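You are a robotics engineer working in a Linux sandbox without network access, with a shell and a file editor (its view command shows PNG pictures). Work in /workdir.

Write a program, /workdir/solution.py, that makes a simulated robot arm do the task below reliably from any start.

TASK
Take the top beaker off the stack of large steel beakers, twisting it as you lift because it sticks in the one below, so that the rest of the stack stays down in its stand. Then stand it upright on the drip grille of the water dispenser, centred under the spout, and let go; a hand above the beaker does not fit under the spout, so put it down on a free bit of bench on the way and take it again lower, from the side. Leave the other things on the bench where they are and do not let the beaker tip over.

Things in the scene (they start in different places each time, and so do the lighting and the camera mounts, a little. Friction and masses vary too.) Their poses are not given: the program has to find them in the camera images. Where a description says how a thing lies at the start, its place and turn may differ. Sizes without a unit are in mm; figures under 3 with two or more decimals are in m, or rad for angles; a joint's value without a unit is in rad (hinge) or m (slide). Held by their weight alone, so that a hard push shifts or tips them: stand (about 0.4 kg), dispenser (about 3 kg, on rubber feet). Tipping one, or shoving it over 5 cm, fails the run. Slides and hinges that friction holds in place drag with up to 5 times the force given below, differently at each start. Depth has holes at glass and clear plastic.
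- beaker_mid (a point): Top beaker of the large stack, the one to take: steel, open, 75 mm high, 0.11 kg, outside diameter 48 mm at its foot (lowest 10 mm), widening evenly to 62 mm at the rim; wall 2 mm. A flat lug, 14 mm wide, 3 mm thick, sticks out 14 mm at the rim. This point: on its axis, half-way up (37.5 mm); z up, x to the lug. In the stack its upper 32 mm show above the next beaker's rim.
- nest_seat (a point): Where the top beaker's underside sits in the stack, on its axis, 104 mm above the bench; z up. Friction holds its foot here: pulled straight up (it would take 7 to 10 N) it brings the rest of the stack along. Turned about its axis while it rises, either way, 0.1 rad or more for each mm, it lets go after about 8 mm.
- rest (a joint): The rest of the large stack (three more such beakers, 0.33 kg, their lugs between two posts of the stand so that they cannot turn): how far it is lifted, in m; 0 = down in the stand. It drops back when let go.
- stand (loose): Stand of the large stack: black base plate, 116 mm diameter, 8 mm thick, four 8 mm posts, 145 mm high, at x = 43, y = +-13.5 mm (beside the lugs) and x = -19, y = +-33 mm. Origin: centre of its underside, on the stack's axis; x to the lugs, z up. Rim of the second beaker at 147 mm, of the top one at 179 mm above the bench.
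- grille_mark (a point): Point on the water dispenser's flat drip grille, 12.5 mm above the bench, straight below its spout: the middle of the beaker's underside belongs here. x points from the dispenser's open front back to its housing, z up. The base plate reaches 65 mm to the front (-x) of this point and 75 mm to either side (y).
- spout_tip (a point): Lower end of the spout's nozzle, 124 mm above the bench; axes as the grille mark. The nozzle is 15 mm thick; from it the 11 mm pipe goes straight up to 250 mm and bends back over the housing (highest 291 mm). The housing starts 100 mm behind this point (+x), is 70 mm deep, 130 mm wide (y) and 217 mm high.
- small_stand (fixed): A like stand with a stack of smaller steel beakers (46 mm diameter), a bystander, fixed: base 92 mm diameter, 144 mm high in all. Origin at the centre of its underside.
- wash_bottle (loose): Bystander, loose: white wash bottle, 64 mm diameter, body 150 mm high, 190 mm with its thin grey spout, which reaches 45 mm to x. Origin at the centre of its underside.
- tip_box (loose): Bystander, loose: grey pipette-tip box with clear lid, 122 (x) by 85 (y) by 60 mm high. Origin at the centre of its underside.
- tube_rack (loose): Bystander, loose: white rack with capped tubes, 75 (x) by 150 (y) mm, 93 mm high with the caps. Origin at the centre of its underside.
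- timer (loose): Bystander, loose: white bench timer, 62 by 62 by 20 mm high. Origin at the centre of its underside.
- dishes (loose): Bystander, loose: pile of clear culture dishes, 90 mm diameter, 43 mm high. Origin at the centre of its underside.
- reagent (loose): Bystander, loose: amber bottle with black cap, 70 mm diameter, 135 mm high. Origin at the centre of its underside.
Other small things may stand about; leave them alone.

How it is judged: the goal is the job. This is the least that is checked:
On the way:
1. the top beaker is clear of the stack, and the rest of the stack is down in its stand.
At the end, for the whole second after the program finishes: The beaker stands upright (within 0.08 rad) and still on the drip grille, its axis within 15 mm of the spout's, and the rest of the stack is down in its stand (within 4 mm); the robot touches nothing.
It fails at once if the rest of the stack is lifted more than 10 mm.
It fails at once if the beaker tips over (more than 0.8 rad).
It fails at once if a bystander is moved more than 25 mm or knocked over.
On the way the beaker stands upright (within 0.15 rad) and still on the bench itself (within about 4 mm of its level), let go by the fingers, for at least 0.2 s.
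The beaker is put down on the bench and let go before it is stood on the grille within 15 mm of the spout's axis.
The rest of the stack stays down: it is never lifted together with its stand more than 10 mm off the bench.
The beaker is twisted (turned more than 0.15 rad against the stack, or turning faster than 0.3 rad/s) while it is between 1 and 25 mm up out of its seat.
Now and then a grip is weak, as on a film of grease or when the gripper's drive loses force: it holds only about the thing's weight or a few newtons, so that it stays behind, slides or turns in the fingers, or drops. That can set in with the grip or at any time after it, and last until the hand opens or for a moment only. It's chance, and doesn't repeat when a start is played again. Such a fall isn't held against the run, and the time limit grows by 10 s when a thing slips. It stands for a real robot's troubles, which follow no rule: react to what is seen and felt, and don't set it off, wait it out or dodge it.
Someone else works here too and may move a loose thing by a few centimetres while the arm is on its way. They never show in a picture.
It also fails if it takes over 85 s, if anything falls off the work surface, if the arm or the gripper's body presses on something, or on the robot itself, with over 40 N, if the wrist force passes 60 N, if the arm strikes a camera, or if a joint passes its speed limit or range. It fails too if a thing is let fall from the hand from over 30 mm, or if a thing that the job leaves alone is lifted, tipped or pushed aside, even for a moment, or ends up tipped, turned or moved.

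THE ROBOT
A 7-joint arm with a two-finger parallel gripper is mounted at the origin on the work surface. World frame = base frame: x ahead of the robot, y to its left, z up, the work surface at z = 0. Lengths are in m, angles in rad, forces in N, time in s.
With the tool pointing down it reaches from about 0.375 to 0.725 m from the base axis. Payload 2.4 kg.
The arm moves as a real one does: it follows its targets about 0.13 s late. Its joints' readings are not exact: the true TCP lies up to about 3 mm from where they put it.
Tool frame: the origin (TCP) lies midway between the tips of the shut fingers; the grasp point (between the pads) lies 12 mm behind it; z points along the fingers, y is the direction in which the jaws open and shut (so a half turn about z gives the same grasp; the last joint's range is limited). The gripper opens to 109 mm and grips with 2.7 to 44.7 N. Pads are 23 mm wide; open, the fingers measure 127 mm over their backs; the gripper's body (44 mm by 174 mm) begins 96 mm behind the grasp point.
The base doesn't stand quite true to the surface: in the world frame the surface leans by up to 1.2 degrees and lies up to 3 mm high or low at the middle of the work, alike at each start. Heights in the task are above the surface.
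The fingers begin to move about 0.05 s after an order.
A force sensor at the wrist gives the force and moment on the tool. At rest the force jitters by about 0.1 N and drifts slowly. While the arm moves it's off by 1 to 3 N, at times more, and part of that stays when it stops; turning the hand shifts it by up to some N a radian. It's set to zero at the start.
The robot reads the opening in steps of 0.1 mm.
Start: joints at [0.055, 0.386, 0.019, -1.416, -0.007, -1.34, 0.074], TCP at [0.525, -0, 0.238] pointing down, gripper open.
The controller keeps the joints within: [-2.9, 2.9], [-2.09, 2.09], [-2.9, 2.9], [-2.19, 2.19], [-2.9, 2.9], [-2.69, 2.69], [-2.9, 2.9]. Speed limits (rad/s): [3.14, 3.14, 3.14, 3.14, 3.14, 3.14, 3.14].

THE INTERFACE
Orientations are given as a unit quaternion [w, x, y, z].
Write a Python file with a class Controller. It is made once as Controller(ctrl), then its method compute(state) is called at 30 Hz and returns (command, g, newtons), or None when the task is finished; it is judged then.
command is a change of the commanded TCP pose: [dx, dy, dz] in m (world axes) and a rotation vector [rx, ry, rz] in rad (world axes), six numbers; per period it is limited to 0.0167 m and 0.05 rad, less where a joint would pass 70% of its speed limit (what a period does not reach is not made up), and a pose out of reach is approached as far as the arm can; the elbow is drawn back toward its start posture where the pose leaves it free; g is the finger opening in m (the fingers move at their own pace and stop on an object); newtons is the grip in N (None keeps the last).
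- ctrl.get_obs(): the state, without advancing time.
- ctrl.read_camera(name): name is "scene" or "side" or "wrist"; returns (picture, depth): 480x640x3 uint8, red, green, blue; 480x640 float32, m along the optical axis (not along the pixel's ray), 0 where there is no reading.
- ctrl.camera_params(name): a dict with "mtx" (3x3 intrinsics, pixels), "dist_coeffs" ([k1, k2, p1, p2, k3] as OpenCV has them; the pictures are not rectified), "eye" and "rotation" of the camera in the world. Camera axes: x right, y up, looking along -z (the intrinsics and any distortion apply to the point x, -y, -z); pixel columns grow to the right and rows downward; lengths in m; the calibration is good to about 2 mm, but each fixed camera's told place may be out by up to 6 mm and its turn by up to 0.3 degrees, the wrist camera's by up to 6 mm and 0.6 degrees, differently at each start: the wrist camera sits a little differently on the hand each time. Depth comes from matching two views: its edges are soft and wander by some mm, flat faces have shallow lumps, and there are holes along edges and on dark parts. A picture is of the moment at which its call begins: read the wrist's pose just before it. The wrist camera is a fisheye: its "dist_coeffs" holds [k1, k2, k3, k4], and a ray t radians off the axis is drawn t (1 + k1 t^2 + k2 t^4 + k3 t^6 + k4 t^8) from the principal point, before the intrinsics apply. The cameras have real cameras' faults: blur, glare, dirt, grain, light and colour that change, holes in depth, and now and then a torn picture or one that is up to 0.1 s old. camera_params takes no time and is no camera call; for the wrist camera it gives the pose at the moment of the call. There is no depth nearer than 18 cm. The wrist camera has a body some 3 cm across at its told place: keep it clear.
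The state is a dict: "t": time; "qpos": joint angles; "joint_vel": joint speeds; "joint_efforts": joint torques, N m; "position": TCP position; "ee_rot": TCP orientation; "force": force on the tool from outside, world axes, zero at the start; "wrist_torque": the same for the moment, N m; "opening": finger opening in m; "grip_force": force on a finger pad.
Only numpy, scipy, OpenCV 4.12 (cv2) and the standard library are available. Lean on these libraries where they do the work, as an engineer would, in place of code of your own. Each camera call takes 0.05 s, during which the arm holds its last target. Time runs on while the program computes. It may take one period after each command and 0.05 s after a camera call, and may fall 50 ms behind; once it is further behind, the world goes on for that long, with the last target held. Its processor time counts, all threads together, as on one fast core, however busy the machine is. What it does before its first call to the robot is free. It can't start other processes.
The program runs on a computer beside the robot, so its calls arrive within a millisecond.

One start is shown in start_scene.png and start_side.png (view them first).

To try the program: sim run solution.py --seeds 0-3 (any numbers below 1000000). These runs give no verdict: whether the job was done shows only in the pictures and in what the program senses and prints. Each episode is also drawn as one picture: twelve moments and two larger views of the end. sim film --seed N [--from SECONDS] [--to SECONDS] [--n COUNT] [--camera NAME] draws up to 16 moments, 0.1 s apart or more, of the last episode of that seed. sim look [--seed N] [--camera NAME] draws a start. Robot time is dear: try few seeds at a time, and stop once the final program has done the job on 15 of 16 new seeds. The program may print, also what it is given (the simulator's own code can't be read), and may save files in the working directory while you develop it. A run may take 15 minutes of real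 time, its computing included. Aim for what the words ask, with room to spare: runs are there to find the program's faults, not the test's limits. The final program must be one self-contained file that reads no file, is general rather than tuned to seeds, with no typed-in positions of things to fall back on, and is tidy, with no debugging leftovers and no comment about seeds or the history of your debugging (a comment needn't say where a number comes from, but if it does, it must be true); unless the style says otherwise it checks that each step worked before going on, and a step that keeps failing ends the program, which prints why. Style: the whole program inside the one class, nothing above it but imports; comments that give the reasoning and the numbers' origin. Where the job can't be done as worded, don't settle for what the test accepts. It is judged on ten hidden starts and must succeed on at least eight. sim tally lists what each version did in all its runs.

View /workdir/start_scene.png

View /workdir/start_side.png

```bash
cd /workdir; ls -la; sim --help; sim run --help; sim look --help; sim film --help; nproc; python3 -c "import matplotlib; print(matplotlib.__version__)"; python3 --version
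```

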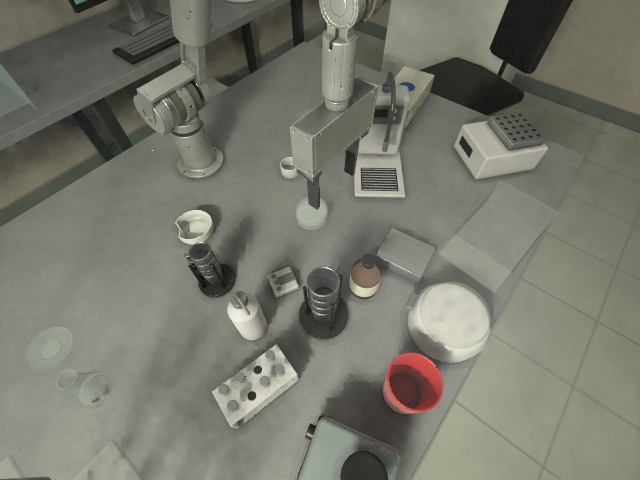

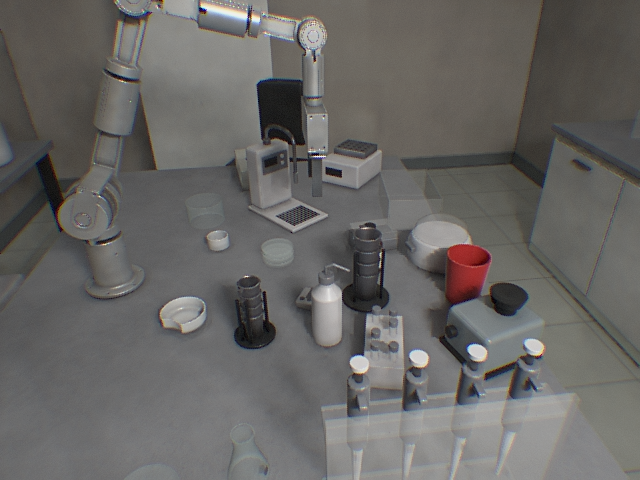

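```text
total 832
drwxr-xr-x  3 agent agent   4096 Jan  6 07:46 .
drwxr-xr-x 23 root  root    4096 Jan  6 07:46 ..
drwxr-xr-x  2 agent agent   4096 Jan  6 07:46 pics
-rw-r--r--  1 agent agent 405672 Jan  1  1970 start_scene.png
-rw-r--r--  1 agent agent 428074 Jan  1  1970 start_side.png
usage: sim [-h] {run,look,film,tally} ...

positional arguments:
  {run,look,film,tally}

options:
  -h, --help            show this help message and exit
usage: sim run [-h] [--seeds SEEDS] [--film] program

positional arguments:
  program

options:
  -h, --help     show this help message and exit
  --seeds SEEDS
  --film
usage: sim look [-h] [--seed SEED] [--camera CAMERA]

options:
  -h, --help       show this help message and exit
  --seed SEED
  --camera CAMERA
usage: sim film [-h] [--seed SEED] [--from START] [--to STOP] [--n N]
                [--camera CAMERA]

options:
  -h, --help       show this help message and exit
  --seed SEED
  --from START
  --to STOP
  --n N
  --camera CAMERA
4
Python 3.13.15
Traceback (most recent call last):
  File "<string>", line 1, in <module>
    import matplotlib; print(matplotlib.__version__)
    ^^^^^^^^^^^^^^^^^
ModuleNotFoundError: No module named 'matplotlib'
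```

```bash
cd /workdir; for s in 0 1 2 3 4 5; do sim look --seed $s --camera scene; done; sim look --seed 0 --camera wrist; sim look --seed 0; ls -la pics; sim tally
```

```text
picture: /workdir/pics/look_1.png
picture: /workdir/pics/look_2.png
picture: /workdir/pics/look_3.png
picture: /workdir/pics/look_4.png
picture: /workdir/pics/look_5.png
picture: /workdir/pics/look_6.png
picture: /workdir/pics/look_7.png
picture: /workdir/pics/look_8.png
total 3428
drwxr-xr-x 2 agent agent   4096 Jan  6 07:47 .
drwxr-xr-x 3 agent agent   4096 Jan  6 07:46 ..
-rw-r--r-- 1 agent agent 579607 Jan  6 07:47 look_1.png
-rw-r--r-- 1 agent agent 350851 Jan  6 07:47 look_2.png
-rw-r--r-- 1 agent agent 342160 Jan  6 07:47 look_3.png
-rw-r--r-- 1 agent agent 339609 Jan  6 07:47 look_4.png
-rw-r--r-- 1 agent agent 336587 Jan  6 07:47 look_5.png
-rw-r--r-- 1 agent agent 601561 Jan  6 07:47 look_6.png
-rw-r--r-- 1 agent agent 358135 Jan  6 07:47 look_7.png
-rw-r--r-- 1 agent agent 579607 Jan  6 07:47 look_8.png
no runs yet
```

```bash
cd /workdir; python3 -c "
import cv2,numpy as np
I=[cv2.imread(f'pics/look_{i}.png') for i in range(1,7)]
print([i.shape for i in I])
cv2.imwrite('m.png',np.vstack([np.hstack(I[:3]),np.hstack(I[3:])]))"
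```

View /workdir/m.png

View /workdir/pics/look_7.png

```text
[(480, 640, 3), (480, 640, 3), (480, 640, 3), (480, 640, 3), (480, 640, 3), (480, 640, 3)]
```

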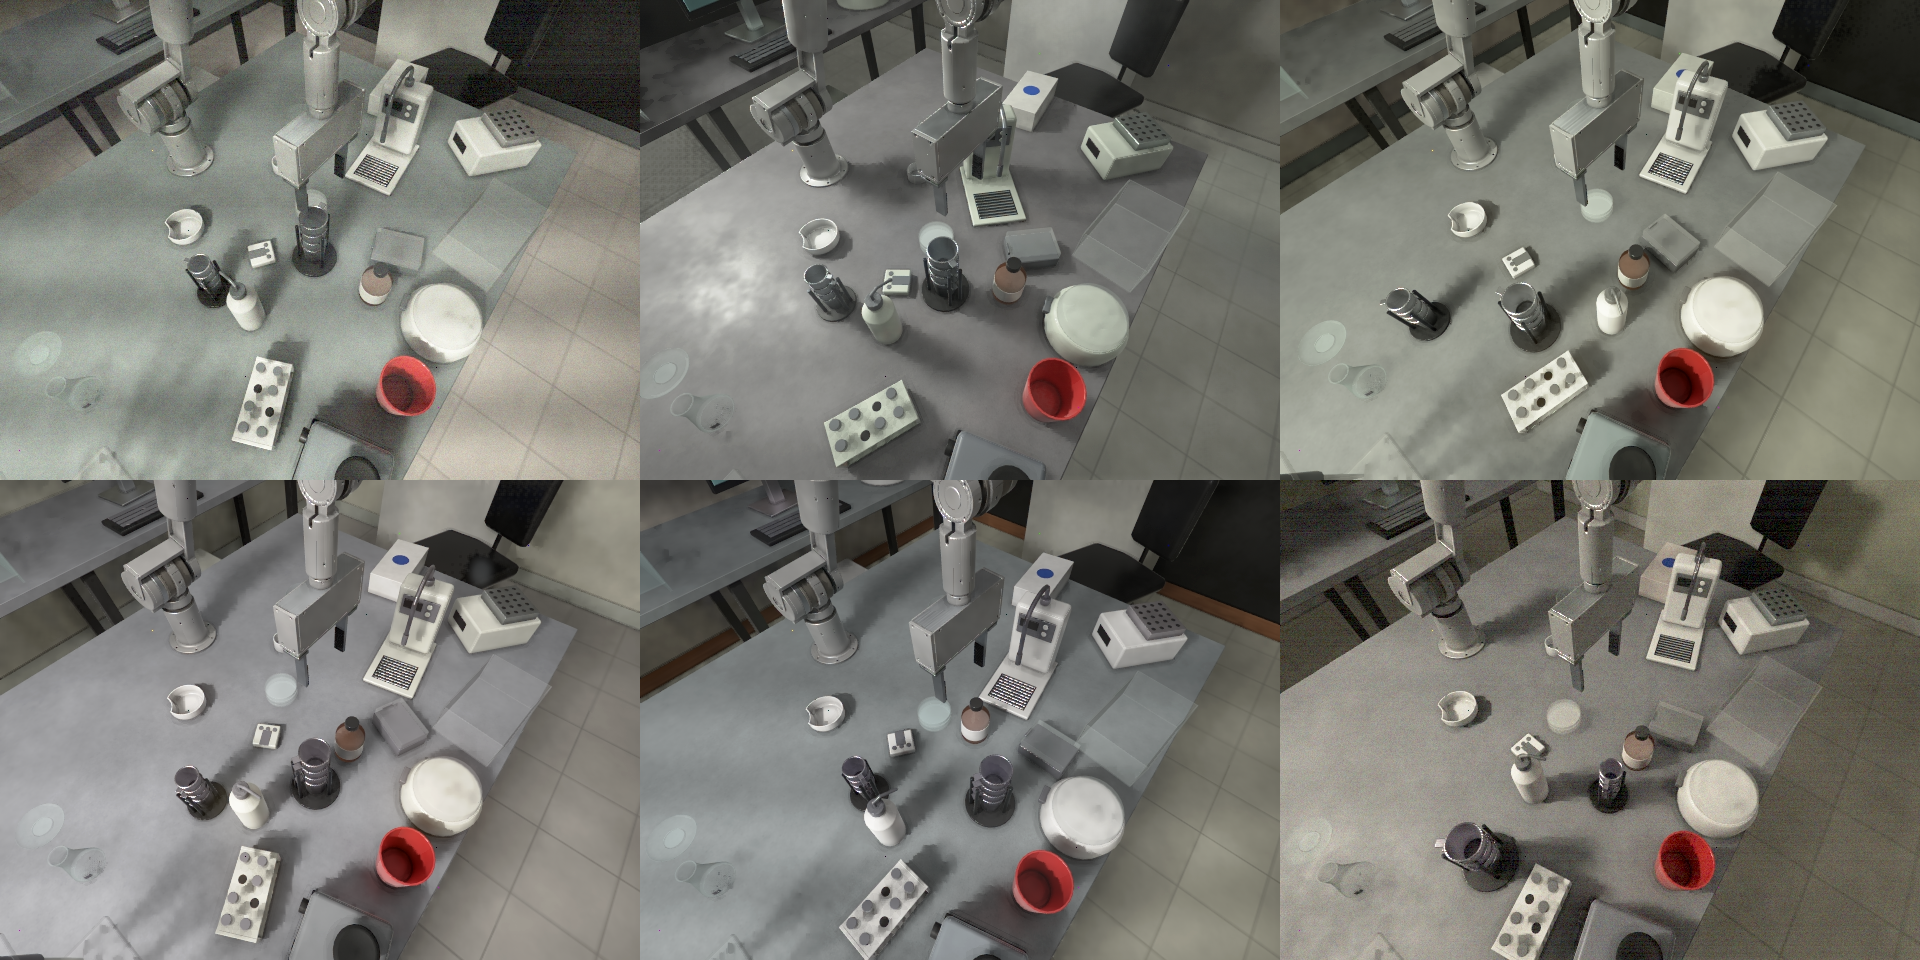

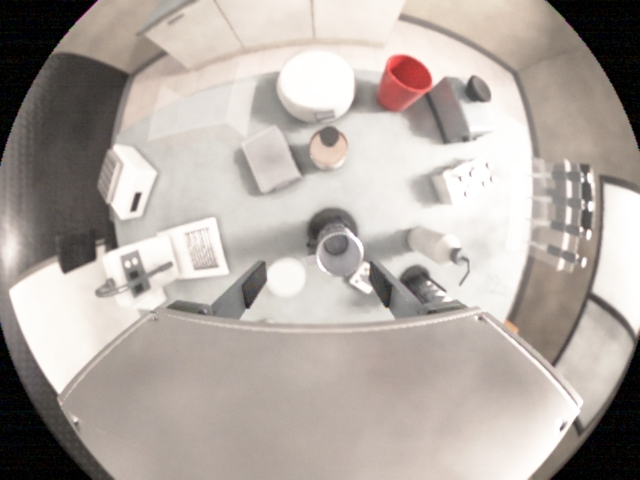

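```bash
cd /workdir; mkdir -p data; cat > probe.py <<'E'
import numpy as np, pickle, time, os
from scipy.spatial.transform import Rotation as Ro
class Controller:
    def __init__(s,ctrl):
        s.c=ctrl; s.log=[]; s.shots=[]; s.g=s.run(); s.st=None
    def shot(s,n):
        o=s.c.get_obs(); p=s.c.camera_params(n); im,d=s.c.read_camera(n)
        s.shots.append(dict(name=n,obs=o,par=p,im=im,d=d))
    def compute(s,st):
        s.st=st; s.log.append(dict(st,cp=getattr(s,'p',None),cR=getattr(s,'R',None)))
        try: return next(s.g)
        except StopIteration:
            n=len(os.listdir('data'))
            pickle.dump((s.log,s.shots),open(f'data/p{n}.pkl','wb')); return None
    def mv(s,p,R,T):
        n=int(T*30); p0=s.p.copy(); R0=s.R; rv=(R*R0.inv()).as_rotvec()
        for i in range(1,n+1):
            u=i/n; u=u*u*(3-2*u)
            pn=p0+(np.array(p)-p0)*u; Rn=Ro.from_rotvec(rv*u)*R0
            c=np.r_[pn-s.p,(Rn*s.R.inv()).as_rotvec()]; s.p=pn; s.R=Rn
            yield c,0.109,20
        for i in range(12): yield np.zeros(6),0.109,20
    def run(s):
        s.p=np.array(s.st['position']); s.R=Ro.from_quat(s.st['ee_rot'],scalar_first=True); R0=s.R
        print(s.st); print(R0.as_matrix())
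        for n in ['scene','side','wrist']: s.shot(n); print(s.c.camera_params(n))
        yield from s.mv([0.50,-0.15,0.33],R0,1.2)
        for n in ['scene','side','wrist','scene','side']: s.shot(n)
        yield from s.mv([0.40,0.05,0.32],Ro.from_euler('z',1.2)*R0,1.8)
        s.shot('wrist')
        yield from s.mv([0.42,0.12,0.30],Ro.from_euler('z',1.57)*Ro.from_euler('y',-0.8)*R0,1.5)
        for n in ['scene','side','wrist']: s.shot(n)
E
sim run probe.py --seeds 0-2; ls data pics
```

```text
seed 0: ran (7.6 s)
  peaks (forces smoothed over 0.04 s; joint_speed as a share of its limit): {'wrist_N': 1.17, 'joint_speed': 0.33}
  printed:
    {'t': 0.0, 'qpos': array([ 0.05262312,  0.3882484 ,  0.02195558, -1.4163711 , -0.00467247,
           -1.33788953,  0.07543843]), 'joint_vel': array([-0.00194505, -0.00054183, -0.00154076,  0.00039176, -0.00093007,
            0.00234924,  0.00029456]), 'joint_efforts': array([  0.24762462, -19.39448457,  -0.95860699,  10.40592638,
            -0.38509644,  -0.08165476,   0.04296681]), 'position': array([0.52569323, 0.00105711, 0.23692319]), 'ee_rot': array([-1.84677196e-03,  9.99997894e-01, -7.04774839e-04, -5.52121442e-04]), 'force': array([0., 0., 0.]), 'wrist_torque': array([-0.00319049, -0.00206373, -0.004799  ]), 'grip_force': 0.0, 'opening': 0.108864}
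    [[ 0.9999984  -0.00141159 -0.00110164]
     [-0.00140751 -0.99999219  0.00369431]
     [-0.00110684 -0.00369276 -0.99999257]]
    {'mtx': array([[332.17777778,   0.        , 319.5       ],
           [  0.        , 332.17777778, 239.5       ],
           [  0.        ,   0.        ,   1.        ]]), 'dist_coeffs': array([ 0.001 , -0.0002,  0.    ,  0.    ,  0.    ]), 'eye': array([ 0.79160017, -0.34410958,  0.77123608]), 'rotation': array([0.91054531, 0.2540793 , 0.09144968, 0.31303021])}
    {'mtx': array([[461.06      ,   0.        , 322.1       ],
           [  0.        , 460.91333333, 239.18666667],
           [  0.        ,   0.        ,   1.        ]]), 'dist_coeffs': array([ 7.630e-03, -4.988e-02, -9.000e-05, -4.700e-04,  3.309e-02]), 'eye': array([ 0.44411003, -1.0183025 ,  0.68191601]), 'rotation': array([ 0.86566075,  0.49793066, -0.03018265, -0.04225553])}
    {'mtx': array([[179.46666667,   0.        , 320.84666667],
           [  0.        , 179.46666667, 243.2       ],
           [  0.        ,   0.        ,   1.        ]]), 'dist_coeffs': array([ 0.07226, -0.02821,  0.00291, -0.0004 ]), 'eye': array([ 0.59316022, -0.00633917,  0.41332886]), 'rotation': array([-0.70203864,  0.07940453, -0.08158848,  0.70297937])}
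seed 1: ran (7.6 s)
  peaks (forces smoothed over 0.04 s; joint_speed as a share of its limit): {'wrist_N': 1.17, 'joint_speed': 0.33}
  printed:
    {'t': 0.0, 'qpos': array([ 0.0526584 ,  0.38828073,  0.02190638, -1.41640621, -0.00466251,
           -1.33779622,  0.0753687 ]), 'joint_vel': array([-1.73041734e-03,  3.27221064e-06,  1.25958142e-03,  1.66153306e-03,
           -7.45828960e-04,  1.23511226e-03,  7.15066256e-04]), 'joint_efforts': array([  0.25389109, -19.34785607,  -0.93619096,  10.4614324 ,
            -0.34356036,  -0.06374615,   0.04223674]), 'position': array([0.52570712, 0.00105642, 0.23689538]), 'ee_rot': array([-1.84365758e-03,  9.99997927e-01, -6.76201816e-04, -5.39041774e-04]), 'force': array([0., 0., 0.]), 'wrist_torque': array([ 0.00473571, -0.01083508,  0.00320567]), 'grip_force': 0.0, 'opening': 0.108864}
    [[ 0.9999985  -0.00135439 -0.00107559]
     [-0.00135041 -0.99999229  0.00368804]
     [-0.00108057 -0.00368658 -0.99999262]]
    {'mtx': array([[332.17777778,   0.        , 319.5       ],
           [  0.        , 332.17777778, 239.5       ],
           [  0.        ,   0.        ,   1.        ]]), 'dist_coeffs': array([ 0.001 , -0.0002,  0.    ,  0.    ,  0.    ]), 'eye': array([ 0.79441387, -0.36605616,  0.73316521]), 'rotation': array([0.90801753, 0.28057274, 0.09257882, 0.29700548])}
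    {'mtx': array([[461.06      ,   0.        , 322.1       ],
           [  0.        , 460.91333333, 239.18666667],
           [  0.        ,   0.        ,   1.        ]]), 'dist_coeffs': array([ 7.630e-03, -4.988e-02, -9.000e-05, -4.700e-04,  3.309e-02]), 'eye': array([ 0.44366913, -1.00377401,  0.696133  ]), 'rotation': array([ 0.86823465,  0.49232468, -0.02028687, -0.05808128])}
    {'mtx': array([[179.46666667,   0.        , 320.84666667],
           [  0.        , 179.46666667, 243.2       ],
           [  0.        ,   0.        ,   1.        ]]), 'dist_coeffs': array([ 0.07226, -0.02821,  0.00291, -0.0004 ]), 'eye': array([ 0.5931609 , -0.00633381,  0.41332286]), 'rotation': array([-0.70203864,  0.07940453, -0.08158848,  0.70297937])}
seed 2: ran (7.6 s)
  peaks (forces smoothed over 0.04 s; joint_speed as a share of its limit): {'wrist_N': 1.17, 'joint_speed': 0.33}
  printed:
    {'t': 0.0, 'qpos': array([ 0.05270588,  0.38828194,  0.02192907, -1.41637439, -0.00470089,
           -1.33776792,  0.07539221]), 'joint_vel': array([ 0.0004377 ,  0.0005889 ,  0.00055444, -0.0006783 , -0.00092702,
            0.00048618,  0.00026135]), 'joint_efforts': array([ 2.46783425e-01, -1.93906557e+01, -1.00588096e+00,  1.04054178e+01,
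           -3.72322068e-01, -7.84901509e-02, -7.46928886e-03]), 'position': array([0.52573258, 0.0010814 , 0.23690628]), 'ee_rot': array([-1.83149991e-03,  9.99997983e-01, -6.49405222e-04, -5.08576029e-04]), 'force': array([0., 0., 0.]), 'wrist_torque': array([ 0.00119267,  0.00622224, -0.00338887]), 'grip_force': 0.0, 'opening': 0.108864}
    [[ 0.99999864 -0.00130067 -0.00101477]
     [-0.00129694 -0.99999245  0.00366365]
     [-0.00101953 -0.00366233 -0.99999277]]
    {'mtx': array([[332.17777778,   0.        , 319.5       ],
           [  0.        , 332.17777778, 239.5       ],
           [  0.        ,   0.        ,   1.        ]]), 'dist_coeffs': array([ 0.001 , -0.0002,  0.    ,  0.    ,  0.    ]), 'eye': array([ 0.81091606, -0.33815155,  0.75693114]), 'rotation': array([0.90866072, 0.24863354, 0.09871085, 0.32058264])}
    {'mtx': array([[461.06      ,   0.        , 322.1       ],
           [  0.        , 460.91333333, 239.18666667],
           [  0.        ,   0.        ,   1.        ]]), 'dist_coeffs': array([ 7.630e-03, -4.988e-02, -9.000e-05, -4.700e-04,  3.309e-02]), 'eye': array([ 0.43993105, -0.9995399 ,  0.71783075]), 'rotation': array([ 0.87462082,  0.48124026, -0.0344621 , -0.04752465])}
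    {'mtx': array([[179.46666667,   0.        , 320.84666667],
           [  0.        , 179.46666667, 243.2       ],
           [  0.        ,   0.        ,   1.        ]]), 'dist_coeffs': array([ 0.07226, -0.02821,  0.00291, -0.0004 ]), 'eye': array([ 0.59316646, -0.00632218,  0.41331355]), 'rotation': array([-0.70203864,  0.07940453, -0.08158848,  0.70297937])}
seed 0 drawn, picture: /workdir/pics/film_3_0.png
seed 1 drawn, picture: /workdir/pics/film_3_1.png
seed 2 drawn, picture: /workdir/pics/film_3_2.png
3 run
data:
p0.pkl
p1.pkl
p2.pkl

pics:
film_3_0.png
film_3_1.png
film_3_2.png
look_1.png
look_2.png
look_3.png
look_4.png
look_5.png
look_6.png
look_7.png
look_8.png
```

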